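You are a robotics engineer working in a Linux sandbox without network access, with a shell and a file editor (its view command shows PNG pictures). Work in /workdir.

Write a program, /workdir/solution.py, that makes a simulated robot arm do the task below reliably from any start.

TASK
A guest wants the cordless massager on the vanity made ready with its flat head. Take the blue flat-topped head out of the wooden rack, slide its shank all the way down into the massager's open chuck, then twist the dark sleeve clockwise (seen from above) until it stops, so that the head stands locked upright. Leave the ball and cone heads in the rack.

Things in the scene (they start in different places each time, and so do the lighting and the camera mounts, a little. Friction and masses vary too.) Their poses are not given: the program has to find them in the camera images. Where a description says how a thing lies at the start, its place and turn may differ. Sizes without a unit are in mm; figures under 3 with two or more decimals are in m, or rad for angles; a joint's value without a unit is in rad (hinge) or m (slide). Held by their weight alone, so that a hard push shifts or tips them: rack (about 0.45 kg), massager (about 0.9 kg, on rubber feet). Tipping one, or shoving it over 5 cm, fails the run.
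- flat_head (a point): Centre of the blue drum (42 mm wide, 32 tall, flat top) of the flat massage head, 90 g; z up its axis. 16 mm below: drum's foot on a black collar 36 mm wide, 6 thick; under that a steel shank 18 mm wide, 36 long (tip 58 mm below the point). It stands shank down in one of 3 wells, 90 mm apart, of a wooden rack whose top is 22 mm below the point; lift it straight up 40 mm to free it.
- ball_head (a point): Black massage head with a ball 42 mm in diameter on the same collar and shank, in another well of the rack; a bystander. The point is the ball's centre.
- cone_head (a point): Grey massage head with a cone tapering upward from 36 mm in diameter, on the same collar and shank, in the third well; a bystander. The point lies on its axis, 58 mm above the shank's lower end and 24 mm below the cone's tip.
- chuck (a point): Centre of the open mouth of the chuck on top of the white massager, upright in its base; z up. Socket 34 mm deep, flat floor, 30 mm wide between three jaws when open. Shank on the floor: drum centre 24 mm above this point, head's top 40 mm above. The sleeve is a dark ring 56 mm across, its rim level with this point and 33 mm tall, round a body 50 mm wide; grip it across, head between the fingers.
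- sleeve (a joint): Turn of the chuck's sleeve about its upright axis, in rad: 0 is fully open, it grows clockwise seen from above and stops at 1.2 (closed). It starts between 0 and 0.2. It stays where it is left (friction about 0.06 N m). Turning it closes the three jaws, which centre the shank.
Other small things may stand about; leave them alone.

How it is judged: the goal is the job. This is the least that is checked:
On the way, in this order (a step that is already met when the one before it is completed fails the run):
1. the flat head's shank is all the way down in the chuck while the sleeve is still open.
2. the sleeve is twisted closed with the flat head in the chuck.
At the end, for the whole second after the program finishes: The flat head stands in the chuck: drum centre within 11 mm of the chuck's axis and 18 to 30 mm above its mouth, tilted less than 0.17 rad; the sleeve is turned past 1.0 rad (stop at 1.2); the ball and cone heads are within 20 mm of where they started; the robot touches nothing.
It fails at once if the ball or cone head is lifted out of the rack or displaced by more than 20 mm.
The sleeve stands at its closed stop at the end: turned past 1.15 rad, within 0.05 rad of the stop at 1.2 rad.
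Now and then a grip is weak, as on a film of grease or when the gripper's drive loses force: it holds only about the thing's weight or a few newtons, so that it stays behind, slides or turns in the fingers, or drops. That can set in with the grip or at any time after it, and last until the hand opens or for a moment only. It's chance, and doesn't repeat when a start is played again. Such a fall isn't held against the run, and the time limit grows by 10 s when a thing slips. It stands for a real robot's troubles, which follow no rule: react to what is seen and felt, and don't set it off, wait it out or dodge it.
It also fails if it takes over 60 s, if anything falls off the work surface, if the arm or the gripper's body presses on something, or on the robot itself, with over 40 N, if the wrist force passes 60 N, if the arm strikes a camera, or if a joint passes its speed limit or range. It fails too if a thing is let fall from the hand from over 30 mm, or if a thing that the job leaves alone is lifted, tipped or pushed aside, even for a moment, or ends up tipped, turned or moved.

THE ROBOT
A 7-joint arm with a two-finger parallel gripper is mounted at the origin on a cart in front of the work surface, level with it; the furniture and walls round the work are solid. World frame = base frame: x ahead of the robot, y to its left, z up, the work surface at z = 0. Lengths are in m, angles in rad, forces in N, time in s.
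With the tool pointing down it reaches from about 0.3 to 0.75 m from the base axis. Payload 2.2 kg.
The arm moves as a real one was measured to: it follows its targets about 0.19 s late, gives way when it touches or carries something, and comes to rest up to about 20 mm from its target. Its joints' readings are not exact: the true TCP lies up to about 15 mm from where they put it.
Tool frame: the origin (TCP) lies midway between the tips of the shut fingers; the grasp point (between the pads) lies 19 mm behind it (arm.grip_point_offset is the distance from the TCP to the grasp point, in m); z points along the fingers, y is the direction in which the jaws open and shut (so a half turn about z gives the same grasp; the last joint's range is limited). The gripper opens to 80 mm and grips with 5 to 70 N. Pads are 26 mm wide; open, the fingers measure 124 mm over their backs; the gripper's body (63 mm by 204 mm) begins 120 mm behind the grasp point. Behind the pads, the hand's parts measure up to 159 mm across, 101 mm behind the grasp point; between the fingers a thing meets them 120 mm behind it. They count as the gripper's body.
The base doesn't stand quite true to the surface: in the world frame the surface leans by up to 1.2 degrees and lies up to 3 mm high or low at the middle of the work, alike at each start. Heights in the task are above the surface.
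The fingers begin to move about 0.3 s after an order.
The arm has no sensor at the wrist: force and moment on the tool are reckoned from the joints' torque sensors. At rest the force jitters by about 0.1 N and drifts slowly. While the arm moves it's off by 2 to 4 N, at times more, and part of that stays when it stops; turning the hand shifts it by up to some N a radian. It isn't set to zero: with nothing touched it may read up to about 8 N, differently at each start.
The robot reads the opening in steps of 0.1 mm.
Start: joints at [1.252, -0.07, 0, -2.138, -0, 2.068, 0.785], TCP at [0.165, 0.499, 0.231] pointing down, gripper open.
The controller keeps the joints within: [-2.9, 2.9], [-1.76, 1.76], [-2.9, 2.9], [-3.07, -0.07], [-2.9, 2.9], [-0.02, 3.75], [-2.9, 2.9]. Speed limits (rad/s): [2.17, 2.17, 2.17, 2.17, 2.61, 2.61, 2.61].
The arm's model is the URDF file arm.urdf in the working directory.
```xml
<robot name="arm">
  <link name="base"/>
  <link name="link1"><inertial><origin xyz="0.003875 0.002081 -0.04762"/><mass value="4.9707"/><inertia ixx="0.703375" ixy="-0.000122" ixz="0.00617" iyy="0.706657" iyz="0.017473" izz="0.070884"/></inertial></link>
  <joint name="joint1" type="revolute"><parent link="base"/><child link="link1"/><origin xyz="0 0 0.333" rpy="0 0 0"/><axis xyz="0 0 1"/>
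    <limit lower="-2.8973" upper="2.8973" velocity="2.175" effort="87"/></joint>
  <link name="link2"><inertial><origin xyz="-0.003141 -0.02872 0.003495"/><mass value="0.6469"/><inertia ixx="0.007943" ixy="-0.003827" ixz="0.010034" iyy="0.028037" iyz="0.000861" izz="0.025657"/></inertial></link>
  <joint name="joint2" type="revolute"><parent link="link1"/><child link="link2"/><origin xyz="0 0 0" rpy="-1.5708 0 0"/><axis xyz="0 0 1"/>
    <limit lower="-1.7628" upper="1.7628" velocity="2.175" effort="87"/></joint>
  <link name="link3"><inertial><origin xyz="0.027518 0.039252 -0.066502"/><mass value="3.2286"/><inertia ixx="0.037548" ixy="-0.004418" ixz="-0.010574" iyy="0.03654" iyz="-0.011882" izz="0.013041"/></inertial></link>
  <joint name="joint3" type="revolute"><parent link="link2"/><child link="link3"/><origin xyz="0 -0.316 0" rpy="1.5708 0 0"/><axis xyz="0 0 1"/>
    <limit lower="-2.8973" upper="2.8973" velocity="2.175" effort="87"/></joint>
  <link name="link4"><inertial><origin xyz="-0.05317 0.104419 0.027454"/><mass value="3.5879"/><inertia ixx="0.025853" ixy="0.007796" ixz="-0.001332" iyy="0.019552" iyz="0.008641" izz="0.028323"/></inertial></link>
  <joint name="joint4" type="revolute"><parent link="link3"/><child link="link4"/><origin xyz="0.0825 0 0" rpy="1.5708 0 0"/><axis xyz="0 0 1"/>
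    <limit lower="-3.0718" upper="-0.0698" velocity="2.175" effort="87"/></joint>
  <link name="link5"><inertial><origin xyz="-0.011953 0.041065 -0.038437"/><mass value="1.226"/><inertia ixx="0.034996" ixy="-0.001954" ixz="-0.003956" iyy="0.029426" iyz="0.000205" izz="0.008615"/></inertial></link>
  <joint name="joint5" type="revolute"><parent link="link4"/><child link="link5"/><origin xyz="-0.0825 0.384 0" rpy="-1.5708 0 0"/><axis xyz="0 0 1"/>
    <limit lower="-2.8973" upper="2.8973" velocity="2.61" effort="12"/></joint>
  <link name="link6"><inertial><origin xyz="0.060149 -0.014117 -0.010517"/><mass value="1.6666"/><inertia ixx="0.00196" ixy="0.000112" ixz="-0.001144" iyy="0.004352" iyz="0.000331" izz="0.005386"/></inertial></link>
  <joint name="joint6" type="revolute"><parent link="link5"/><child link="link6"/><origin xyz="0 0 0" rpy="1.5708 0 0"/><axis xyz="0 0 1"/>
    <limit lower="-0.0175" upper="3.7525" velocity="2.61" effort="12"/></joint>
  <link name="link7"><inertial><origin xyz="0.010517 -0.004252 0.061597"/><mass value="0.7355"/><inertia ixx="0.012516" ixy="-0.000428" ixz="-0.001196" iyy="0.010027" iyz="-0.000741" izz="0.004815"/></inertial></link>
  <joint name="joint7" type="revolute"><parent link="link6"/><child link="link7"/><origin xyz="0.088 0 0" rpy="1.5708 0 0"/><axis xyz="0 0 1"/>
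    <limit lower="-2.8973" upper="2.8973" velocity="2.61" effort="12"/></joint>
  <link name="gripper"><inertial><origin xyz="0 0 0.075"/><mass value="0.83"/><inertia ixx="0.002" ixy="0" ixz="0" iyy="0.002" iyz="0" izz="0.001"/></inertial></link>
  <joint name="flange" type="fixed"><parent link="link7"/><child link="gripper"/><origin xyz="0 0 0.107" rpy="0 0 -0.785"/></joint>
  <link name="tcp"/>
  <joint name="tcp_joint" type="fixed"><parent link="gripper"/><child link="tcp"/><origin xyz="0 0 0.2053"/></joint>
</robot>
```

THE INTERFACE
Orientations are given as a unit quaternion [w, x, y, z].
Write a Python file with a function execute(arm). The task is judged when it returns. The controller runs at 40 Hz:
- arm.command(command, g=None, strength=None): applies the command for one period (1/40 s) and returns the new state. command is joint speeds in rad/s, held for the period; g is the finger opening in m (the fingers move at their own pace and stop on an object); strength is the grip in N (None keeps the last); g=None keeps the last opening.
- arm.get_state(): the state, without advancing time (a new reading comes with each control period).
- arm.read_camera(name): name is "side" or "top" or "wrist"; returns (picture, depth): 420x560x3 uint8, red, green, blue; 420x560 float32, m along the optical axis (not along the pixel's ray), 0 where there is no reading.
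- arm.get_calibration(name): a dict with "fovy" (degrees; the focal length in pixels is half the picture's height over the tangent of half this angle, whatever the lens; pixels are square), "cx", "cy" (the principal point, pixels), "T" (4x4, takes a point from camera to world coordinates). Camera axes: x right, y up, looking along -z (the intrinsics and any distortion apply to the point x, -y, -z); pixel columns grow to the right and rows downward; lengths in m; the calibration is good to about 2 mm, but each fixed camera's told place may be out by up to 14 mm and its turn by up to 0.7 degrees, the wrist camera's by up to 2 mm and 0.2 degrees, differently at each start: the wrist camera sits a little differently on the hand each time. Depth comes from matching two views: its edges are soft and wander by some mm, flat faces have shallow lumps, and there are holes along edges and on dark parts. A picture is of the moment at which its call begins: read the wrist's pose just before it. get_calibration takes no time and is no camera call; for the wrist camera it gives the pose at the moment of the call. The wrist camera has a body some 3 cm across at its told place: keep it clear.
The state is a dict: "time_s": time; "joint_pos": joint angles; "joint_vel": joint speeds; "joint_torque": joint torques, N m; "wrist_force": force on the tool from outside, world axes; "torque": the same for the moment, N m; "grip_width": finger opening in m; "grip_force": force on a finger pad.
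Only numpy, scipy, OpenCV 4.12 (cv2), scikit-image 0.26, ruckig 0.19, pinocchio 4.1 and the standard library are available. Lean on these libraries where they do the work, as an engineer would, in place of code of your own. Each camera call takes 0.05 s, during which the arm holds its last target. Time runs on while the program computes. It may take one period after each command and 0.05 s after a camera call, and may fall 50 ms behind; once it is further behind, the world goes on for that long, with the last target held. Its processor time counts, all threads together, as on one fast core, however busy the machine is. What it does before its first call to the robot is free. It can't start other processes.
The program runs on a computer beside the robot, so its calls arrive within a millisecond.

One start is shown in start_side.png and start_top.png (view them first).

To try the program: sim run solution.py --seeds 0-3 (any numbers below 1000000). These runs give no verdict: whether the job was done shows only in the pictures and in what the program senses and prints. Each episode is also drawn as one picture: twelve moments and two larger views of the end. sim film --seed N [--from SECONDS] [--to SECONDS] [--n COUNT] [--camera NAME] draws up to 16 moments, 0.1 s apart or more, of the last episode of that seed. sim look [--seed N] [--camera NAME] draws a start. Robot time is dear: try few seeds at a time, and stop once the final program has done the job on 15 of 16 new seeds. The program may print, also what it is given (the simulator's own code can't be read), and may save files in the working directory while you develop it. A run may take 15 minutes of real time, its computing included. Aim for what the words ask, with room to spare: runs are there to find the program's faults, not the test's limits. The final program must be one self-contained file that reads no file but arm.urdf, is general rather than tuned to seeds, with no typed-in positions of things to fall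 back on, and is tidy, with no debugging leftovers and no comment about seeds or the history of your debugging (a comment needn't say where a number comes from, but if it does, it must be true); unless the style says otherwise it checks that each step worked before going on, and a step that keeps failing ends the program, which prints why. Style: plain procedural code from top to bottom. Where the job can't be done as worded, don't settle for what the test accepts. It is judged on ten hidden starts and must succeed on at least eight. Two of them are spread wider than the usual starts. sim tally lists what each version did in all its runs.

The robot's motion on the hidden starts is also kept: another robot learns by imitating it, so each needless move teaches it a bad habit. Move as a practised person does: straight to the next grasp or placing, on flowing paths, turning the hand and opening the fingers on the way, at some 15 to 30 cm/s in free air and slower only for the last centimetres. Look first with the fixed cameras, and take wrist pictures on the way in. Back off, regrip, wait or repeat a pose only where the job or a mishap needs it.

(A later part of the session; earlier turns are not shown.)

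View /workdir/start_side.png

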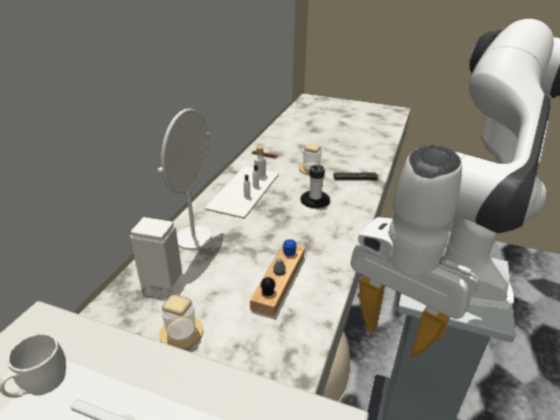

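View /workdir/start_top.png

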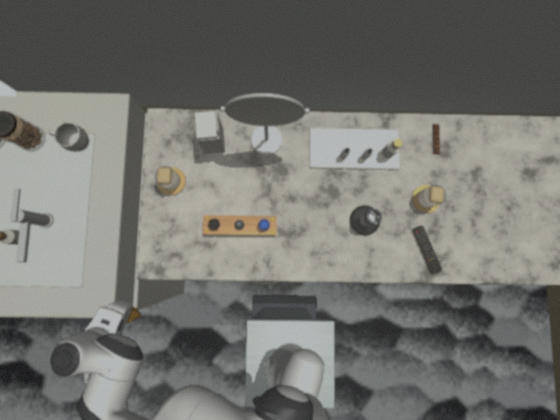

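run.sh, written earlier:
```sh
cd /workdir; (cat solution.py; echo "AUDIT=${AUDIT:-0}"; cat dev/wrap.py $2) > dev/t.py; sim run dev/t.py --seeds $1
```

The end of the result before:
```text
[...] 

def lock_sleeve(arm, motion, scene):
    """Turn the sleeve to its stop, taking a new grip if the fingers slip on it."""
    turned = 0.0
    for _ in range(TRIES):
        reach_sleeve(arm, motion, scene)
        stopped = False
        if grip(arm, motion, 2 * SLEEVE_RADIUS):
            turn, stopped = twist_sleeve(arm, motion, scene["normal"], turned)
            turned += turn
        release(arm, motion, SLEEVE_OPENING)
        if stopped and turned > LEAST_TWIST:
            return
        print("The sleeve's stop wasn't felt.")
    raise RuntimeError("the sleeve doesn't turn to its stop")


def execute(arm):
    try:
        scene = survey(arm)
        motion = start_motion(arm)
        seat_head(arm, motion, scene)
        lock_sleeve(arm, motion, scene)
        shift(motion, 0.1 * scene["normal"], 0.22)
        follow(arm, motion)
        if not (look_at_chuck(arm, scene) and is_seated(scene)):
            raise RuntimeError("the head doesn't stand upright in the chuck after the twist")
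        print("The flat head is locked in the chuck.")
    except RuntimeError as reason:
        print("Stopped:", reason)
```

```bash
cd /workdir; PYTHONPATH=dev python3 - <<'E'
from ed import *
rep('''    rotation = choose_pose(motion, scene, grasp_poses(scene["drum"], scene["normal"]))[1]
''','''    taller = scene["obstacles"][scene["obstacles"][:, 2] > scene["drum"][2] + 0.035]
    rotation = choose_pose(motion, scene, grasp_poses(scene["drum"], scene["normal"]), taller)[1]
''')
rep("# Bring the wrist camera over it; if no camera sees it, draw the arm back out of their way.\n        spot = motion[\"goal\"][:3] if","# Bring the wrist camera over it; if no camera sees it, draw the arm back out of their way.\n        spot = 0.8 * motion[\"goal\"][:3] if")
save()
E
(sed 's/^                found.append((shade, foot + top \* normal))/&; print("cand",round(shade,2),len(points),end=" ")/' solution.py; cat <<'E'
def execute(arm):
    s=survey(arm); m=start_motion(arm); P=grasp_poses(s["drum"], s["normal"]); o=s["obstacles"]
    p=choose_pose(m,s,P,o[o[:,2]>s["drum"][2]+.035])
    print(arm.get_state()['time_s'],s['drum'].round(3),s['chuck'].round(3),[i for i,x in enumerate(P) if x is p])
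E
) > dev/sv.py; sim run dev/sv.py --seeds 100-131 | grep -vE "^seed .*(ran|drawn)|peaks|printed"
```

```text
    cand 0.62 708 cand 0.45 202 0.05 [0.66  0.149 0.061] [ 0.617 -0.124  0.132] [1]
    cand 0.27 180 0.05 [0.566 0.178 0.064] [ 0.448 -0.256  0.132] [0]
    cand 0.39 196 0.05 [0.435 0.109 0.081] [ 0.493 -0.173  0.15 ] [0]
    cand 0.31 192 0.05 [0.528 0.227 0.062] [ 0.501 -0.213  0.129] [0]
    cand 0.3 207 0.05 [0.516 0.172 0.061] [ 0.481 -0.169  0.127] [0]
    cand 0.33 218 0.05 [0.574 0.267 0.07 ] [ 0.63  -0.058  0.133] [0]
    cand 0.24 195 0.05 [0.612 0.218 0.056] [ 0.603 -0.277  0.13 ] [0]
    cand 0.26 195 0.05 [0.562 0.02  0.05 ] [ 0.499 -0.248  0.123] [0]
    cand 0.59 743 cand 0.29 150 0.05 [0.568 0.008 0.056] [ 0.549 -0.126  0.122] [2]
    cand 0.39 234 0.05 [0.56  0.058 0.067] [ 0.505 -0.235  0.142] [0]
    cand 0.25 191 0.05 [0.464 0.151 0.053] [ 0.568 -0.237  0.13 ] [0]
    cand 0.27 187 0.05 [0.551 0.216 0.059] [ 0.447 -0.151  0.123] [0]
    cand 0.25 207 0.05 [0.468 0.349 0.068] [ 0.568 -0.111  0.141] [0]
    cand 0.39 215 0.05 [0.392 0.242 0.057] [ 0.597 -0.179  0.131] [0]
    cand 0.27 232 0.05 [0.606 0.046 0.065] [ 0.552 -0.293  0.139] [0]
    cand 0.27 175 0.05 [0.471 0.313 0.051] [ 0.525 -0.088  0.129] [0]
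    cand 0.52 179 0.05 [0.539 0.336 0.063] [ 0.523 -0.319  0.131] [0]
    cand 0.25 173 0.05 [0.438 0.21  0.058] [ 0.58  -0.093  0.129] [0]
    cand 0.29 183 0.05 [0.551 0.223 0.063] [ 0.554 -0.169  0.134] [0]
    cand 0.61 710 cand 0.38 207 0.05 [0.546 0.079 0.064] [ 0.486 -0.276  0.132] [0]
    cand 0.34 164 0.05 [0.596 0.167 0.058] [ 0.574 -0.147  0.123] [0]
    cand 0.38 195 0.05 [0.48  0.327 0.055] [ 0.55  -0.258  0.138] [0]
    cand 0.44 188 0.05 [0.528 0.174 0.069] [ 0.384 -0.2    0.14 ] [0]
    cand 0.23 163 0.05 [0.569 0.025 0.061] [ 0.501 -0.207  0.132] [0]
    cand 0.32 145 0.05 [0.572 0.395 0.046] [ 0.505 -0.192  0.116] [0]
    cand 0.42 209 0.05 [0.517 0.189 0.076] [ 0.497 -0.273  0.146] [0]
    cand 0.26 181 0.05 [0.563 0.197 0.06 ] [ 0.557 -0.254  0.133] [0]
    cand 0.39 138 0.05 [0.593 0.197 0.065] [ 0.452 -0.093  0.131] [0]
    cand 0.28 190 0.05 [0.433 0.221 0.071] [ 0.517 -0.135  0.138] [0]
    cand 0.26 194 0.05 [0.624 0.041 0.067] [ 0.522 -0.275  0.14 ] [0]
    cand 0.3 204 0.05 [0.589 0.072 0.054] [ 0.589 -0.208  0.13 ] [0]
    cand 0.63 705 cand 0.29 174 0.05 [0.504 0.073 0.067] [ 0.392 -0.171  0.132] [0]
32 run
```

```bash
cd /workdir; PYTHONPATH=dev python3 - <<'E'
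from ed import *
rep('''        if np.ptp(points[:, :2], axis=0).max() < 4 * SLEEVE_RADIUS:''','''        if np.median(np.linalg.norm(across(points - foot, normal), axis=1)) < SLEEVE_RADIUS:''')
rep("shade < 0.65","shade < 0.75")
rep('''    shift(motion, 0.11 * normal, 0.22)
''','''    way = scene["chuck"] + HOVER * normal - scene["drum"]
    shift(motion, max(0.11, way[2] - 0.2 * np.hypot(*way[:2])) * normal, 0.22)
''')
rep("    height = SHANK_TIP + 0.05\n","")
rep('+ height * scene["normal"]','+ HOVER * scene["normal"]'); rep("0.06 + height *","0.06 + HOVER *"); rep("(height - SEATED)","(HOVER - SEATED)")
rep("HEAD_OPENING, SLEEVE_OPENING =","HOVER = SHANK_TIP + 0.05   # drum's centre above the chuck at the end of the carry\nHEAD_OPENING, SLEEVE_OPENING =")
save()
E
(sed 's/^                found.append((shade, foot + top \* normal))/&; print("cand",round(shade,2),len(points),np.median(np.linalg.norm(across(points - foot, normal), axis=1)).round(4),end=" ")/' solution.py; tail -4 dev/sv.py) > dev/sv2.py; sim run dev/sv2.py --seeds 100,109,114,116,119,127,131 | grep cand
AUDIT=1 bash dev/run.sh 100,108,122,124 > dev/o.txt; grep -vEf dev/F dev/o.txt | grep -v spot_; python3 -W ignore dev/audit.py $(awk '/LOG/{print $2}' dev/o.txt)
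cat > dev/sp.py <<'E'
from audit import *
for tag in sys.argv[1:]:
    log,pics,calls=pickle.load(open('dev/log_%s.pkl'%tag,'rb')); t=np.array([l[0]['time_s'] for l in log]); P=np.array([forward(l[0]['joint_pos'])[0] for l in log])
    v=np.linalg.norm(np.diff(P,axis=0),axis=1)/np.diff(t); c=calls[1][1]; d=np.linalg.norm(across(P-c,calls[1][2]),axis=1); k=(d<.045)&(d>.005)&(t<pics[calls[2][0]][4]['time_s'])
    print(tag,'tip clearance',(P[k,2]-.044-c[2]).min().round(3),' '.join('%d'%(x*100) for x in v[:470:6]))
E
python3 dev/sp.py $(awk '/LOG/{print $2}' dev/o.txt)
```

```text
    cand 0.45 202 0.0195 0.05 [0.66  0.149 0.061] [ 0.617 -0.124  0.132] [1]
    cand 0.39 234 0.0209 0.05 [0.56  0.058 0.067] [ 0.505 -0.235  0.142] [0]
    cand 0.27 232 0.0218 0.05 [0.606 0.046 0.065] [ 0.552 -0.293  0.139] [0]
    cand 0.52 179 0.0188 0.05 [0.539 0.336 0.063] [ 0.523 -0.319  0.131] [0]
    cand 0.38 207 0.0199 0.05 [0.546 0.079 0.064] [ 0.486 -0.276  0.132] [0]
    cand 0.39 138 0.0163 0.05 [0.593 0.197 0.065] [ 0.452 -0.093  0.131] [0]
    cand 0.29 174 0.0181 0.05 [0.504 0.073 0.067] [ 0.392 -0.171  0.132] [0]
seed 100: ran (15.65 s)
  peaks (forces smoothed over 0.04 s; joint_speed as a share of its limit): {'wrist_N': 16.47, 'joint_speed': 0.47}
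    5.30 carry_head True
    6.83 insert_head True
    10.03 twist_sleeve (np.float64(1.0364000977885186), True)
    The flat head is locked in the chuck.
    END 11.47
    LOG 49894
seed 108: ran (16.02 s)
  peaks (forces smoothed over 0.04 s; joint_speed as a share of its limit): {'wrist_N': 17.14, 'joint_speed': 0.47}
    4.92 carry_head True
    6.28 insert_head True
    10.18 twist_sleeve (np.float64(1.2143413114808057), True)
    The flat head is locked in the chuck.
    END 11.65
    LOG 17270
seed 122: ran (16.37 s)
  peaks (forces smoothed over 0.04 s; joint_speed as a share of its limit): {'wrist_N': 17.26, 'joint_speed': 0.46}
    5.33 carry_head True
    6.70 insert_head True
    10.40 twist_sleeve (np.float64(1.1637931229044325), True)
    The flat head is locked in the chuck.
    END 11.85
    LOG 59973
seed 124: ran (16.72 s)
  peaks (forces smoothed over 0.04 s; joint_speed as a share of its limit): {'wrist_N': 17.28, 'joint_speed': 0.46}
    5.72 carry_head True
    7.05 insert_head True
    10.80 twist_sleeve (np.float64(1.1808996754159993), True)
    The flat head is locked in the chuck.
    END 12.25
    LOG 21019
seed 100 drawn, picture: /workdir/pics/film_96_100.png
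seed 108 drawn, picture: /workdir/pics/film_96_108.png
seed 122 drawn, picture: /workdir/pics/film_96_122.png
seed 124 drawn, picture: /workdir/pics/film_96_124.png
4 run
49894 dot 3.438 (0.16) -> 2.426 (0.70) turned 1.012 start~0.22 sum 1.23
17270 dot 3.203 (0.45) -> 1.955 (0.65) turned 1.248 start~-0.02 sum 1.23
59973 dot 3.203 (0.40) -> 1.963 (0.68) turned 1.239 start~0.01 sum 1.25
21019 dot 3.534 (0.71) -> 2.391 (0.65) turned 1.143 start~0.01 sum 1.15
49894 tip clearance 0.036 0 3 17 27 28 27 27 28 28 27 27 27 28 27 28 23 19 14 12 9 8 5 0 0 0 0 6 20 24 27 29 29 27 27 28 20 8 11 9 5 4 5 5 0 0 0 0 0 1 11 11 2 0 0 0 0 0 0 0 0 0 0 0 0 0 0 0 0 0 7 20 22 14 1 0 0 0 0 0
17270 tip clearance 0.032 0 3 17 27 28 27 27 28 28 27 28 28 28 27 27 27 21 13 12 12 9 9 3 0 0 0 0 9 21 24 28 35 25 12 8 12 5 4 5 5 0 0 0 0 0 5 11 9 0 0 0 0 0 0 0 0 0 0 0 0 0 0 0 0 0 0 0 0 0 0 5 19 22 16 3 0 0 0 0
59973 tip clearance 0.034 0 3 17 27 27 27 27 28 28 27 28 28 25 26 19 10 10 8 7 0 0 0 0 2 16 23 24 25 28 28 27 27 28 27 27 22 18 8 11 5 4 5 5 0 0 0 0 0 8 12 6 0 0 1 0 0 0 0 0 0 0 0 0 0 0 0 0 0 0 0 0 2 15 22 19 7 0 0 0
21019 tip clearance 0.034 0 3 17 28 28 27 27 28 28 28 27 21 10 11 13 12 7 0 0 0 0 3 17 23 23 24 29 28 27 27 28 27 27 27 28 27 27 27 17 6 12 7 4 4 5 0 0 0 0 0 3 10 10 0 0 2 0 0 0 0 0 0 0 0 0 0 0 0 0 0 0 0 0 0 5 18 22 16 3
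```

```bash
cd /workdir; python3 dev/tw.py 21019 | tail -8; cat > dev/h_more.py <<'E'
_ls=lock_sleeve
def lock_sleeve(arm,motion,scene):
    _ls(arm,motion,scene)
    for _ in range(10): step(arm,motion)
    y0=pack(*hand(arm))[5]; grip(arm,motion,.056); motion['press']=-28*scene['normal']
    for _ in range(16): s=step(arm,motion)
    t0=s['torque'][2]; twist(motion,.25,.15); o=[]
    while motion['strokes']: s=step(arm,motion); o.append('%.3f:%.2f'%(y0-pack(*hand(arm))[5],s['torque'][2]-t0))
    print('MORE',' '.join(o[::3])); release(arm,motion,.078)
E
cp dev/log_21019.pkl dev/log_k.pkl; bash dev/run.sh 124 dev/h_more.py | grep -E "MORE|twist"; python3 -W ignore dev/audit.py k 59973; python3 -c "
import cv2,numpy as np
a=cv2.imread('dev/a.png');cv2.imwrite('dev/a.png',cv2.resize(np.vstack([a[:,:960],a[:,960:]]),None,fx=2,fy=2))"
```

View /workdir/dev/a.png

```text
10.62 turn 1.120 lag 0.4 est 0.01 tz -0.64 v 0.30 [-7.6  0.3 15.7] 53.3
10.65 turn 1.128 lag 0.4 est 0.01 tz -0.63 v 0.30 [-7.7  0.1 15.7] 53.3
10.68 turn 1.135 lag 0.4 est 0.01 tz -0.64 v 0.30 [-7.9  0.  15.6] 53.3
10.70 turn 1.143 lag 0.4 est 0.01 tz -0.65 v 0.30 [-7.9  0.1 15.7] 53.3
10.72 turn 1.150 lag 0.4 est 0.01 tz -0.68 v 0.30 [-8.3  0.1 15.7] 53.3
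10.75 turn 1.157 lag 0.8 est 0.07 tz -0.39 v 0.24 [-8.2 -0.1 14.5] 53.3
10.78 turn 1.163 lag 3.1 est 0.34 tz -0.15 v 0.18 [-7.5  0.2 13.4] 53.3
10.80 turn 1.167 lag 6.0 est 0.51 tz -0.19 v 0.19 [-6.7  0.7 12.6] 53.3
    10.80 twist_sleeve (np.float64(1.1808996754159993), True)
    MORE -0.000:0.01 -0.000:0.01 0.000:0.02 0.003:0.17 0.008:0.34 0.013:0.46 0.017:0.60 0.023:0.76 0.028:0.81 0.036:0.81 0.046:0.83 0.056:0.82 0.067:0.83 0.078:0.82 0.089:0.87 0.100:0.85 0.111:0.91 0.122:0.89 0.134:0.91 0.145:0.94 0.156:0.99 0.167:0.99 0.179:1.03 0.190:1.07 0.198:1.06 0.199:1.08
k dot 3.534 (0.71) -> 2.391 (0.65) turned 1.143 start~0.01 sum 1.15
59973 dot 3.203 (0.40) -> 1.963 (0.68) turned 1.239 start~0.01 sum 1.25
```

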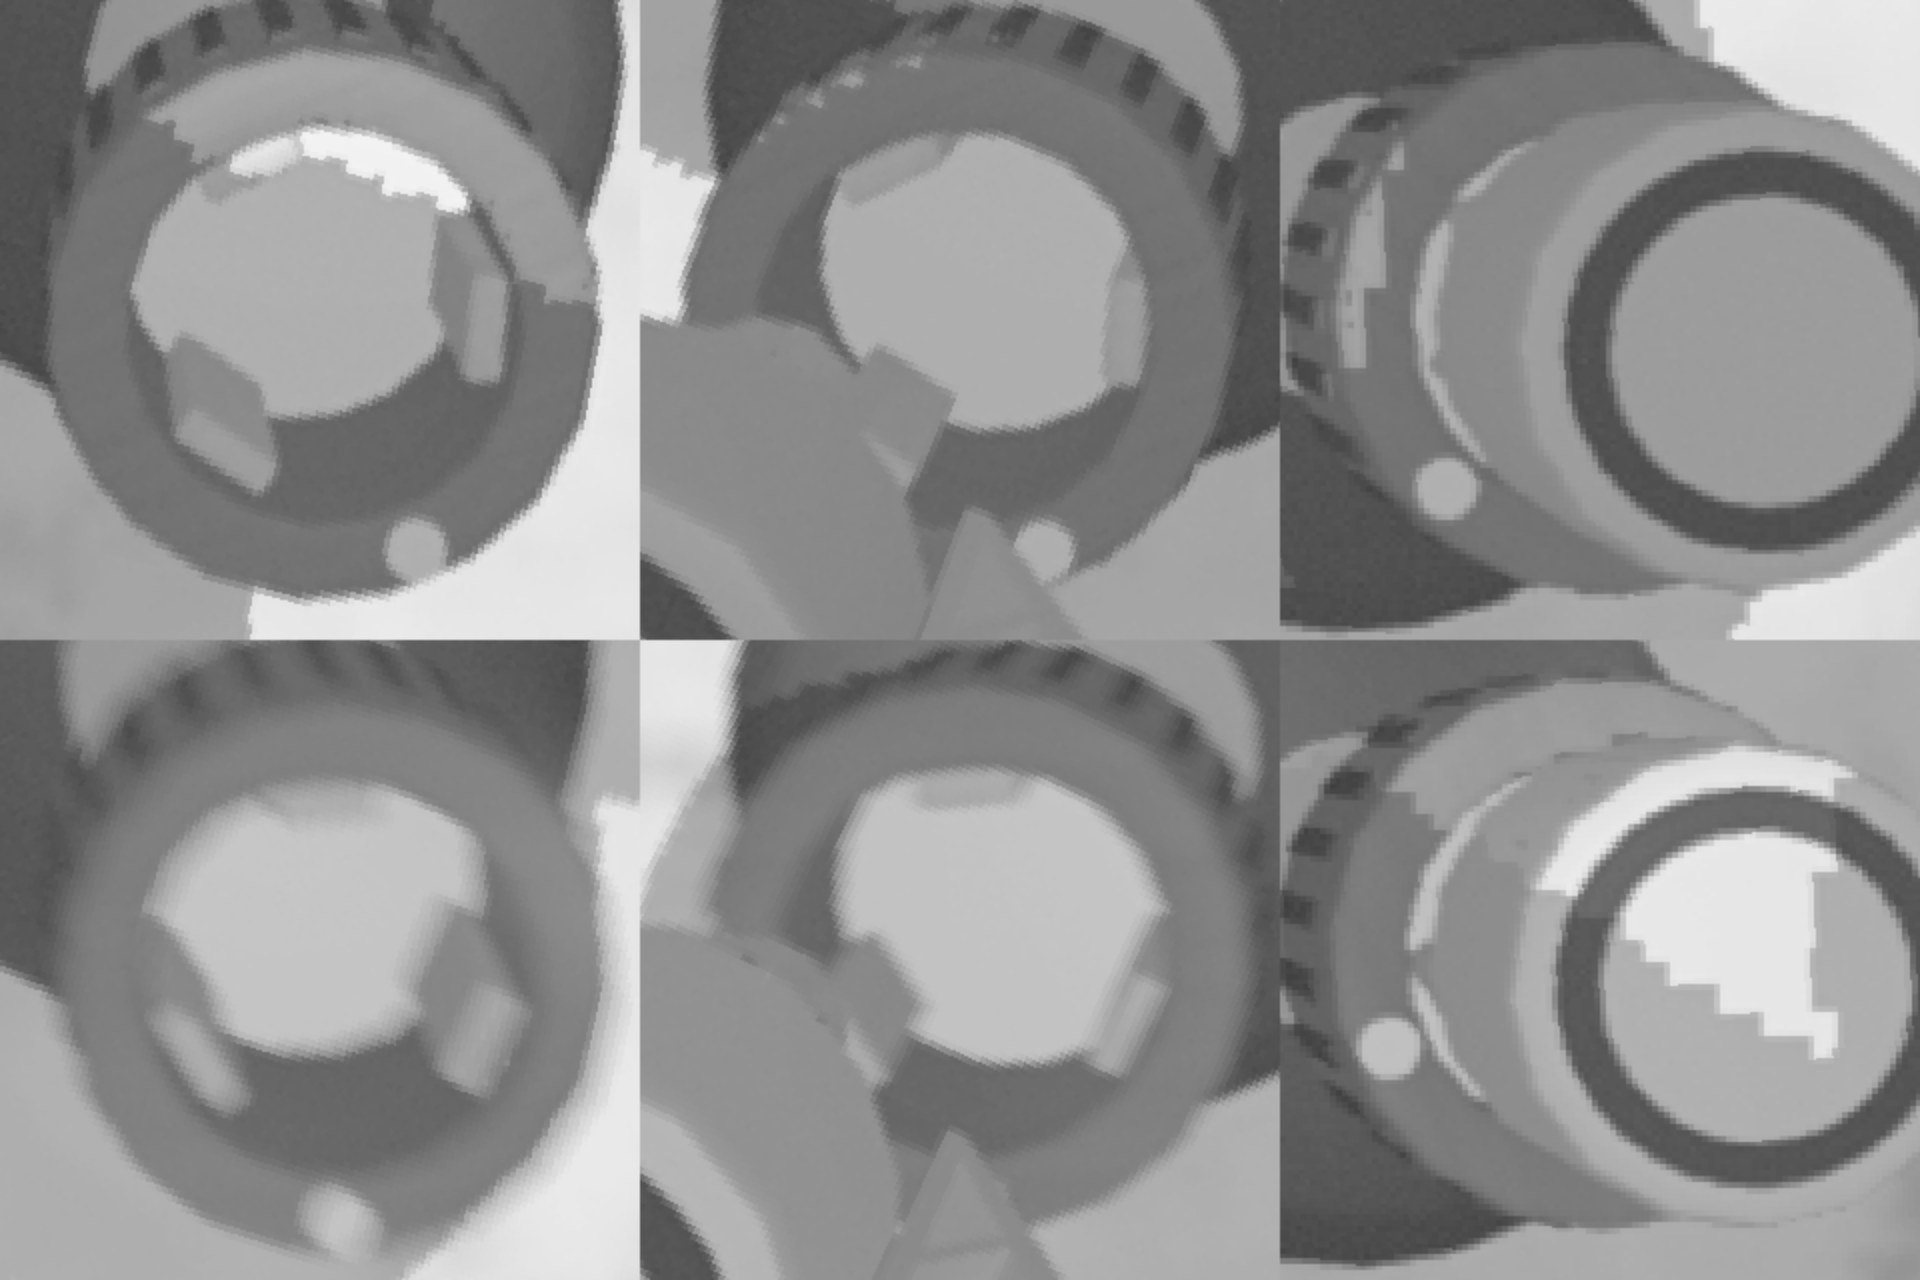

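```bash
cd /workdir; sed -n '1,/^def survey/p' solution.py; sim run solution.py --seeds 200-207 --film
```

```text
"""Fit the blue flat head into the massager's chuck and twist the sleeve shut."""
import cv2
import numpy as np
import pinocchio as pin
import ruckig
from scipy import ndimage, optimize

DT = 1 / 40
UP = np.array([0.0, 0.0, 1.0])

# The things, in m and rad.
DRUM_RADIUS = 0.021
DRUM_HALF = 0.016
SHANK_RADIUS = 0.009
SHANK_TIP = 0.058          # below the drum's centre
SEATED = 0.024             # drum's centre above the chuck's mouth
STANDING = 0.8             # least cosine of the tilt of a head that stands
SLEEVE_RADIUS = 0.028
SLEEVE_BORE = 0.020
FULL_TWIST = 1.2
LEAST_TWIST = 0.8          # the sleeve may start part turned, and gripping it can turn it further

# The hand.
HEAD_BITE = 0.014          # finger tips past the drum's centre
SLEEVE_BITE = 0.028        # finger tips below the sleeve's rim
HOVER = SHANK_TIP + 0.05   # drum's centre above the chuck at the end of the carry
HEAD_OPENING, SLEEVE_OPENING = 0.066, 0.078
GRIP = 40.0
HOLD_DOWN = 15.0           # N on the massager while twisting, so that its feet resist at the stop
STOP_TORQUE = 0.12         # N m, the sudden rise that marks the sleeve's stop
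TRIES = 4
# Boxes round the hand's parts, in the tool frame: (centre, half sizes).
BODY = np.array([[(0, 0, -0.165), (0.032, 0.102, 0.045)],
                 [(0.065, 0.02, -0.19), (0.035, 0.025, 0.025)],
                 [(0, 0, -0.3), (0.055, 0.055, 0.09)]])
FINGERS = np.array([[(0, side * 0.043, -0.06), (0.013, 0.01, 0.06)] for side in (-1, 1)])

# The arm's servo, fitted to its recorded motion: springs and dampers at the joints and
# at the flange, dry friction that differs with direction, and a dead time.
JOINT_SPRING, JOINT_DAMPER = np.diag([40, 30, 50, 25, 35, 25, 10]), np.diag([4.5, 6.5, 5.5, 5.5, 3, 2.3, 1])
FLANGE_SPRING, FLANGE_DAMPER = np.diag([400] * 3 + [15] * 3), np.diag([37] * 3 + [2] * 3)
FRICTION = np.array([0.92, 1.2, 0.6, 0.9, 0.8, 0.72, 0.55])
FRICTION_BIAS = np.array([-0.5, -1.15, 0.45, 0.3, 0.0, -0.22, 0.0])
DEAD_TIME = 0.07
TRIM_RATE, TRIM_GAIN = 2.5, 0.6

MODEL = pin.buildModelFromUrdf("arm.urdf")
MODEL.armature[:] = 0.03
DATA = MODEL.createData()
TCP, FLANGE = MODEL.getFrameId("tcp"), MODEL.getFrameId("gripper")


# ---------------------------------------------------------------- kinematics

def unit(v):
    return v / np.linalg.norm(v)


def across(v, axis):
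    """The part of v that is square to the unit vector axis."""
    return v - np.multiply.outer(v @ axis, axis)


def swing(a, b):
    """The shortest rotation that takes direction a to direction b."""
    return pin.Quaternion.FromTwoVectors(a, b).matrix()


def hand_down(yaw):
    """The hand pointing down, with its camera's side towards yaw."""
    c, s = np.cos(yaw), np.sin(yaw)
    return np.array([[c, s, 0.0], [s, -c, 0.0], [0.0, 0.0, -1.0]])


def pack(position, rotation):
    """A pose as x, y, z, the lean about x and y, and the yaw within the last joint's range."""
    lean = swing(-UP, rotation[:, 2])
    level = lean.T @ rotation
    middle = np.arctan2(position[1], position[0]) + np.pi / 4
    yaw = middle + np.angle(complex(level[0, 0], level[1, 0]) * np.exp(-1j * middle))
    return np.r_[position, pin.log3(lean)[:2], yaw]


def unpack(pose):
    return pose[:3], pin.exp3(np.r_[pose[3:5], 0.0]) @ hand_down(pose[5])


def forward(q):
    pin.framesForwardKinematics(MODEL, DATA, q)
    return DATA.oMf[TCP].translation.copy(), DATA.oMf[TCP].rotation.copy()


def pose_error(q, position, rotation):
    p, r = forward(q)
    return np.r_[position - p, pin.log3(rotation @ r.T)]


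def jacobian(q, frame):
    return pin.computeFrameJacobian(MODEL, DATA, q, frame, pin.LOCAL_WORLD_ALIGNED)


def joint_step(q, twist, elbow=0.0):
    """The joint change that moves the TCP by twist and joint 3 by elbow."""
    jac = np.vstack([jacobian(q, TCP), 0.1 * np.eye(7)[2]])
    return np.linalg.solve(jac.T @ jac + 1e-4 * np.eye(7), jac.T @ np.r_[twist, 0.1 * elbow])


def inverse(q, position, rotation, rounds=3):
    for _ in range(rounds):
        step = joint_step(q, pose_error(q, position, rotation), -q[2])
        q = np.clip(q + np.clip(step, -0.3, 0.3),
                    MODEL.lowerPositionLimit + 0.1, MODEL.upperPositionLimit - 0.1)
    return q


def hand(arm):
    return forward(arm.get_state()["joint_pos"])


def is_holding(arm):
    return abs(arm.get_state()["grip_width"] - 2 * DRUM_RADIUS) < 0.009


# -------------------------------------------------------------------- motion
# The path is a sum of straight strokes; strokes that overlap in time blend.

def start_motion(arm):
    state = arm.get_state()
    q = state["joint_pos"].copy()
    return {"goal": pack(*forward(q)), "strokes": [], "q": q, "target": q, "time": state["time_s"],
            "load": np.zeros(7), "press": np.zeros(3), "opening": HEAD_OPENING,
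            "trim": np.zeros(6), "error": np.zeros(6), "free": True}


def add_stroke(motion, change, speed=0.28, turn_speed=1.2):
    """Start a smooth stroke that shifts the goal pose by change."""
    length = max(np.linalg.norm(change[:3]), 1e-4)
    angle = max(np.linalg.norm(change[3:]), 1e-3)
    request = ruckig.InputParameter(1)
    request.current_position, request.target_position = [1.0], [0.0]
    request.max_velocity = [min(speed / length, turn_speed / angle)]
    request.max_acceleration = [min(0.9 / length, 4.0 / angle)]
    request.max_jerk = [min(6.0 / length, 25.0 / angle)]
    profile = ruckig.Trajectory(1)
    ruckig.Ruckig(1).calculate(request, profile)
    motion["strokes"].append((profile, change, 0.0))
    motion["goal"] = motion["goal"] + change


def joint_swing(motion, position, rotation):
    """The fastest joint's rate per stroke to a pose, or per quarter turn there; inf if out of reach."""
    path = [inverse(motion["q"], *unpack(motion["goal"]), rounds=5)]
    for pose in np.linspace(motion["goal"], pack(position, rotation), 13)[1:]:
        path.append(inverse(path[-1], *unpack(pose), rounds=4))
        if np.abs(pose_error(path[-1], *unpack(pose))).max() > 0.003:
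            return np.inf
    at_end = [joint_step(path[-1], turn) for turn in np.pi / 2 * np.eye(6)[3:]]
    return max(12 * np.abs(np.diff(path, axis=0)).max(), np.abs(at_end).max())


def aim(motion, position, rotation, speed=0.28):
    change = pack(position, rotation) - motion["goal"]
    turn_speed = 1.2
    if np.linalg.norm(change[3:5]) > 0.15:
        turn_speed *= np.clip(np.linalg.norm(change[3:]) / joint_swing(motion, position, rotation), 0.25, 1.0)
    add_stroke(motion, change, speed, turn_speed)


def shift(motion, offset, speed=0.28):
    add_stroke(motion, np.r_[offset, 0.0, 0.0, 0.0], speed)


def path_pose(motion, ahead):
    return motion["goal"] - sum(profile.at_time(max(t + ahead, 0.0))[0][0] * change
                                for profile, change, t in motion["strokes"])


def time_left(motion):
    return max((profile.duration - t for profile, _, t in motion["strokes"]), default=0.0)


def halt(arm, motion):
    """After a touch, drop the rest of the path and stay where the hand will be once the servo reacts."""
    state = arm.get_state()
    motion["goal"] = pack(*forward(state["joint_pos"] + state["joint_vel"] * DEAD_TIME))
    motion["strokes"] = []


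def brake(motion):
    """Bring every stroke smoothly to rest, short of its end."""
    strokes = []
    for profile, change, t in motion["strokes"]:
        request = ruckig.InputParameter(1)
        request.control_interface = ruckig.ControlInterface.Velocity
        left, request.current_velocity, request.current_acceleration = profile.at_time(t)
        size = max(np.linalg.norm(change[:3]), 0.25 * np.linalg.norm(change[3:]), 1e-4)
        request.max_acceleration, request.max_jerk = [1.2 / size], [10.0 / size]
        stop = ruckig.Trajectory(1)
        ruckig.Ruckig(1).calculate(request, stop)
        request.current_position = [-stop.at_time(stop.duration)[0][0]]
        ruckig.Ruckig(1).calculate(request, stop)
        motion["goal"] = motion["goal"] - (left[0] - request.current_position[0]) * change
        strokes.append((stop, change, 0.0))
    motion["strokes"] = strokes


def step(arm, motion):
    """Follow the path for one period, leading the servo by what its lag and friction call for."""
    elapsed = np.clip(arm.get_state()["time_s"] - motion["time"], 0.0, 3 * DT) + DT
    motion["strokes"] = [(profile, change, t + elapsed) for profile, change, t in motion["strokes"]
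                         if t < profile.duration + DEAD_TIME]
    before, q, after = [inverse(motion["q"], *unpack(path_pose(motion, t))) for t in (-DT, 0.0, DT)]
    speed, acceleration = (after - before) / (2 * DT), (after - 2 * q + before) / DT ** 2

    load = (FRICTION * np.tanh((speed + DT * acceleration) / 0.012) + FRICTION_BIAS
            + jacobian(q, TCP)[:3].T @ motion["press"])
    motion["load"] = (motion["load"] + load) / 2
    jac = jacobian(q, FLANGE)
    torque = (pin.crba(MODEL, DATA, q) @ acceleration + motion["load"]
              + (JOINT_DAMPER + jac.T @ FLANGE_DAMPER @ jac) @ speed)
    target = (q + np.linalg.solve(JOINT_SPRING + jac.T @ FLANGE_SPRING @ jac, torque)
              + joint_step(q, motion["trim"] + TRIM_GAIN * motion["error"]))
    command = (target - motion["target"]) / DT
    command /= max(1.0, np.max(np.abs(command) / (0.7 * MODEL.velocityLimit)))
    state = arm.command(command, g=motion["opening"], strength=GRIP)

    motion.update(q=q, target=motion["target"] + command * DT, time=state["time_s"])
    if motion["free"]:
        most = np.repeat([0.02, 0.06], 3)
        error = pose_error(state["joint_pos"], *unpack(path_pose(motion, -DEAD_TIME)))
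        motion["error"] = np.clip(error, -most / 5, most / 5)
        motion["trim"] = np.clip(motion["trim"] + TRIM_RATE * DT * motion["error"], -most, most)
    return state


def follow(arm, motion, until=-DEAD_TIME):
    """Follow the path until only so many seconds of it are left."""
    while motion["strokes"] and time_left(motion) > until:
        step(arm, motion)


def close_in(arm, motion, distance, carrying=False):
    """Follow the path until the hand is within distance of the goal; False if the load is lost."""
    while motion["strokes"] and np.linalg.norm(hand(arm)[0] - motion["goal"][:3]) > distance:
        step(arm, motion)
        if carrying and not is_holding(arm):
            brake(motion)
            return False
    return True


def lower(arm, motion, normal, depth):
    """Go down by depth, or until something is met."""
    shift(motion, -depth * normal, 0.055)
    pushes = []
    while motion["strokes"]:
        state = step(arm, motion)
        pushes.append(state["wrist_force"] @ normal)
        if len(pushes) > 8 and pushes[-1] - np.median(pushes[-20:]) > 5.0:
            halt(arm, motion)
    motion["free"] = False


def grip(arm, motion, width):
    """Shut the fingers; True if they hold something of about that width firmly."""
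    widths = [arm.get_state()["grip_width"]] * 6
    motion["opening"] = 0.0
    for _ in range(60):
        state = step(arm, motion)
        widths.append(state["grip_width"])
        motion["free"] = state["grip_width"] > width + 0.003
        if state["grip_force"] > GRIP / 2 and np.ptp(widths[-3:]) < 0.0005:
            return abs(widths[-1] - width) < 0.007
        if widths[-1] < widths[0] - 0.005 and np.ptp(widths[-6:]) < 0.0005:
            break
    return False


def release(arm, motion, opening):
    motion["opening"] = opening
    for _ in range(80):
        motion["press"] = 0.7 * motion["press"]
        if step(arm, motion)["grip_width"] > opening - 0.012:
            motion.update(free=True, press=np.zeros(3))
            return
    raise RuntimeError("the fingers don't open")


# -------------------------------------------------------------------- vision

def look(arm, name):
    """A picture with its world points, and the hand's pose at that moment."""
    calibration = arm.get_calibration(name)
    position, rotation = hand(arm)
    picture, depth = arm.read_camera(name)
    focal = depth.shape[0] / 2 / np.tan(np.radians(calibration["fovy"]) / 2)
    lens = np.array([[focal, 0, calibration["cx"]], [0, focal, calibration["cy"]], [0, 0, 1]])
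    camera = np.asarray(calibration["T"])
    to_pixel = lens @ np.diag([1, -1, -1]) @ camera[:3, :3].T
    rows, columns = np.indices(depth.shape, dtype=np.float32)
    points = cv2.transform(cv2.merge([columns * depth, rows * depth, depth]),
                           np.c_[np.linalg.inv(to_pixel), camera[:3, 3]])
    points[depth <= 0] = np.nan
    red, green, blue = cv2.split(picture.astype(np.float32))
    brightness = np.maximum(red, np.maximum(green, blue))
    return {"points": points, "eye": camera[:3, 3], "to_pixel": to_pixel,
            "brightness": brightness, "grey": np.abs(red - blue) < 0.18 * brightness,
            "blue": blue - np.maximum(red, green) > 0.22 * (blue + 10),
            "position": position, "rotation": rotation}


def sample(view, image, points):
    """The image's values where a grid of world points appears in it."""
    pixels = ((points - view["eye"]) @ view["to_pixel"].T).astype(np.float32)
    return cv2.remap(image.astype(np.float32), pixels[..., :2] / pixels[..., 2:], None,
                     cv2.INTER_NEAREST, borderValue=np.nan)


def fit_surface(view):
    """The work surface as (normal, offset), and every pixel's height above it."""
    points = view["points"][::5, ::5].reshape(-1, 3).astype(float)
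    points = points[(np.abs(points[:, 2]) < 0.04) & (points[:, 0] > 0.3)]
    if len(points) < 200:
        raise RuntimeError("the work surface is not in view")
    design = np.c_[points[:, :2], np.ones(len(points))]
    misfit = points[:, 2] - np.median(points[:, 2])
    for band in (0.02, 0.01, 0.006, 0.004):
        near = np.abs(misfit) < band
        plane = np.linalg.lstsq(design[near], points[near, 2], rcond=None)[0]
        misfit = points[:, 2] - design @ plane
    normal = unit(np.r_[-plane[:2], 1.0])
    return normal, view["points"] @ normal.astype(np.float32) - plane[2] * normal[2]


def blobs(mask, least):
    """The pixel indices of each connected patch of at least so many pixels."""
    labels = ndimage.label(mask)[0]
    patches = ndimage.value_indices(labels, ignore_value=0).values()
    return [patch for patch in patches if len(patch[0]) >= least]


def in_reach(points):
    return (points[..., 0] > 0.25) & (np.hypot(points[..., 0], points[..., 1]) < 0.88)


def spot_head(view):
    """Roughly where the drum's centre is: the biggest blue patch of its size on the surface."""
    height = fit_surface(view)[1]
    mask = view["blue"] & in_reach(view["points"]) & (height > 0.005) & (height < 0.2)
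    for patch in sorted(blobs(mask, 15), key=lambda patch: -len(patch[0])):
        points = view["points"][patch].astype(float)
        middle = np.median(points, axis=0)
        if np.median(np.linalg.norm(points - middle, axis=1)) < 1.4 * DRUM_RADIUS:
            return middle + 0.012 * unit(middle - view["eye"])
    return None


def spot_chuck(view):
    """Roughly where the chuck is: the top of a slim post on a wide dark base."""
    normal, height = fit_surface(view)
    marble = np.median(view["brightness"][np.abs(height) < 0.01])
    angles = np.linspace(0, 2 * np.pi, 36, endpoint=False)
    circle = np.c_[np.cos(angles), np.sin(angles), np.zeros(36)]
    base = np.multiply.outer([0.035, 0.045], circle)
    found = []
    for patch in blobs((height > 0.095) & (height < 0.2) & in_reach(view["points"]), 25):
        points = view["points"][patch].astype(float)
        top = np.percentile(height[patch], 90)
        foot = np.median(points - np.outer(height[patch], normal), axis=0)
        if np.median(np.linalg.norm(across(points - foot, normal), axis=1)) < SLEEVE_RADIUS:
            shade = np.percentile(sample(view, view["brightness"], foot + base), 60) / marble
            if shade < 0.75:
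                found.append((shade, foot + top * normal))
    return min(found, key=lambda item: item[0])[1] if found else None


def measure_head(view, guess, reach):
    """The drum's centre and axis, from the blue disc inside the black ring on its top."""
    for patch in blobs(view["blue"], 300):
        points = view["points"][patch].astype(float)
        middle = np.nanmedian(points, axis=0)
        core = points[np.linalg.norm(points - middle, axis=1) < 0.011]
        if len(core) < 100 or np.linalg.norm(middle - guess) > reach + DRUM_HALF:
            continue
        axis = np.linalg.eigh(np.cov(core.T))[1][:, 0]
        axis *= np.sign(axis @ (view["eye"] - middle))
        rays = np.c_[patch[1], patch[0], np.ones(len(points))] @ np.linalg.inv(view["to_pixel"]).T
        disc = view["eye"] + rays * ((core.mean(0) - view["eye"]) @ axis / (rays @ axis))[:, None]
        radii = 2 * np.sqrt(np.linalg.eigvalsh(np.cov(disc.T))[1:])
        if radii[0] > 0.012 and radii[1] < 0.017:
            return disc.mean(0) - DRUM_HALF * axis, axis
    return None


def rod_distance(points, centre, axis, radius, half_length):
    """The signed distance of points from a cylinder."""
    out = np.linalg.norm(across(points - centre, axis), axis=-1) - radius
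    along = np.abs((points - centre) @ axis) - half_length
    return np.hypot(np.maximum(out, 0), np.maximum(along, 0)) + np.minimum(np.maximum(out, along), 0)


def off_shank(points, drum, axis):
    return rod_distance(points, drum - (SHANK_TIP - 0.016) * axis, axis, SHANK_RADIUS, 0.016)


def measure_fallen(view, guess):
    """The drum's centre and axis when the head has fallen over, from the shape of drum and shank."""
    height = fit_surface(view)[1]
    near = (np.linalg.norm(view["points"] - guess, axis=-1) < 0.07) & (height > 0.005)
    blue = view["points"][near & ndimage.binary_erosion(view["blue"])][::4]
    steel = view["grey"] & (view["brightness"] > 0.3 * np.median(view["brightness"]))
    rest = view["points"][near & steel][::5]
    if len(blue) < 15 or view["blue"][25:-25, 25:-25].sum() < 0.95 * view["blue"].sum():
        return None

    def support(axis):
        gaps = off_shank(rest[(rest - guess) @ axis < -0.028], guess, axis)
        return np.sum(gaps < 0.004) - np.sum((gaps > 0.007) & (gaps < 0.014))

    axis = max((np.array([np.cos(a) * np.cos(b), np.sin(a) * np.cos(b), np.sin(b)])
                for a in np.radians(range(0, 360, 10)) for b in np.radians(range(-90, 46, 15))), key=support)
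    if support(axis) < 15:
        return None
    shank = rest[off_shank(rest, guess, axis) < 0.005]
    fit = optimize.least_squares(
        lambda x: np.r_[rod_distance(blue, x[:3], unit(x[3:]), DRUM_RADIUS, DRUM_HALF),
                        off_shank(shank, x[:3], unit(x[3:])), x[3:] @ x[3:] - 1],
        np.r_[guess, axis], loss="soft_l1", f_scale=0.002, max_nfev=40)
    return fit.x[:3], unit(fit.x[3:])


def measure_chuck(view, guess, normal, drum, axis):
    """The centre of the chuck's mouth, from whatever part of the sleeve's rim is in view below the head."""
    points = view["points"][::2, ::2].reshape(-1, 3)
    points = points[(np.abs((points - guess) @ normal) < 0.035) & (np.hypot(*(points - guess)[:, :2].T) < 0.07)]
    below_drum = (points - drum) @ normal < 0.005 - SEATED
    levels = (points[below_drum & (off_shank(points, drum, axis) > 0.006)] - guess) @ normal
    if len(levels) < 60:
        return None
    level = np.median(levels[levels > np.percentile(levels, 90) - 0.003])

    cell = 0.0005
    axes = swing(UP, normal)[:, :2].T * cell
    grid = guess + level * normal + np.moveaxis(np.mgrid[-160:161, -160:161], 0, -1) @ axes
    rise = sample(view, view["points"] @ normal.astype(np.float32) - guess @ normal - level, grid)
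    evidence = (np.abs(rise) < 0.004).astype(np.float32) - (rise < -0.004)
    radius = np.hypot(*np.mgrid[-70:71, -70:71]) * cell
    ring = (radius > SLEEVE_BORE) & (radius <= SLEEVE_RADIUS)
    pattern = ring.astype(np.float32) - ((radius > SLEEVE_RADIUS) & (radius < SLEEVE_RADIUS + 0.006))
    score = cv2.matchTemplate(evidence, pattern, cv2.TM_CCORR) / np.abs(pattern).sum()
    i, j = np.unravel_index(np.argmax(score), score.shape)
    return grid[i + 70, j + 70] if score[i, j] > 0.2 else None


def survey(arm):
seed 200: ran (13.25 s)
  peaks (forces smoothed over 0.04 s; joint_speed as a share of its limit): {'wrist_N': 17.02, 'joint_speed': 0.46}
  printed:
    The flat head is locked in the chuck.
seed 201: ran (13.12 s)
  peaks (forces smoothed over 0.04 s; joint_speed as a share of its limit): {'wrist_N': 17.51, 'joint_speed': 0.46}
  printed:
    The flat head is locked in the chuck.
seed 202: ran (12.32 s)
  peaks (forces smoothed over 0.04 s; joint_speed as a share of its limit): {'wrist_N': 16.08, 'joint_speed': 0.46}
  printed:
    The flat head is locked in the chuck.
seed 203: ran (13.22 s)
  peaks (forces smoothed over 0.04 s; joint_speed as a share of its limit): {'wrist_N': 17.14, 'joint_speed': 0.46}
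  printed:
    The flat head is locked in the chuck.
seed 204: ran (13.1 s)
  peaks (forces smoothed over 0.04 s; joint_speed as a share of its limit): {'wrist_N': 17.41, 'joint_speed': 0.46}
  printed:
    The flat head is locked in the chuck.
seed 205: ran (12.62 s)
  peaks (forces smoothed over 0.04 s; joint_speed as a share of its limit): {'wrist_N': 17.88, 'joint_speed': 0.46}
  printed:
    The flat head is locked in the chuck.
seed 206: ran (43.83 s, 0.16 s of it while the program computed)
  peaks (forces smoothed over 0.04 s; joint_speed as a share of its limit): {'wrist_N': 18.76, 'joint_speed': 0.47}
  printed:
    The head is not in the chuck; looking for it.
    The head is not in the chuck; looking for it.
    The flat head is locked in the chuck.
seed 207: ran (12.87 s)
  peaks (forces smoothed over 0.04 s; joint_speed as a share of its limit): {'wrist_N': 18.2, 'joint_speed': 0.46}
  printed:
    The flat head is locked in the chuck.
seed 200 drawn, picture: /workdir/pics/film_105_200.png
seed 201 drawn, picture: /workdir/pics/film_105_201.png
seed 202 drawn, picture: /workdir/pics/film_105_202.png
seed 203 drawn, picture: /workdir/pics/film_105_203.png
seed 204 drawn, picture: /workdir/pics/film_105_204.png
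seed 205 drawn, picture: /workdir/pics/film_105_205.png
seed 206 drawn, picture: /workdir/pics/film_105_206.png
seed 207 drawn, picture: /workdir/pics/film_105_207.png
8 run
```

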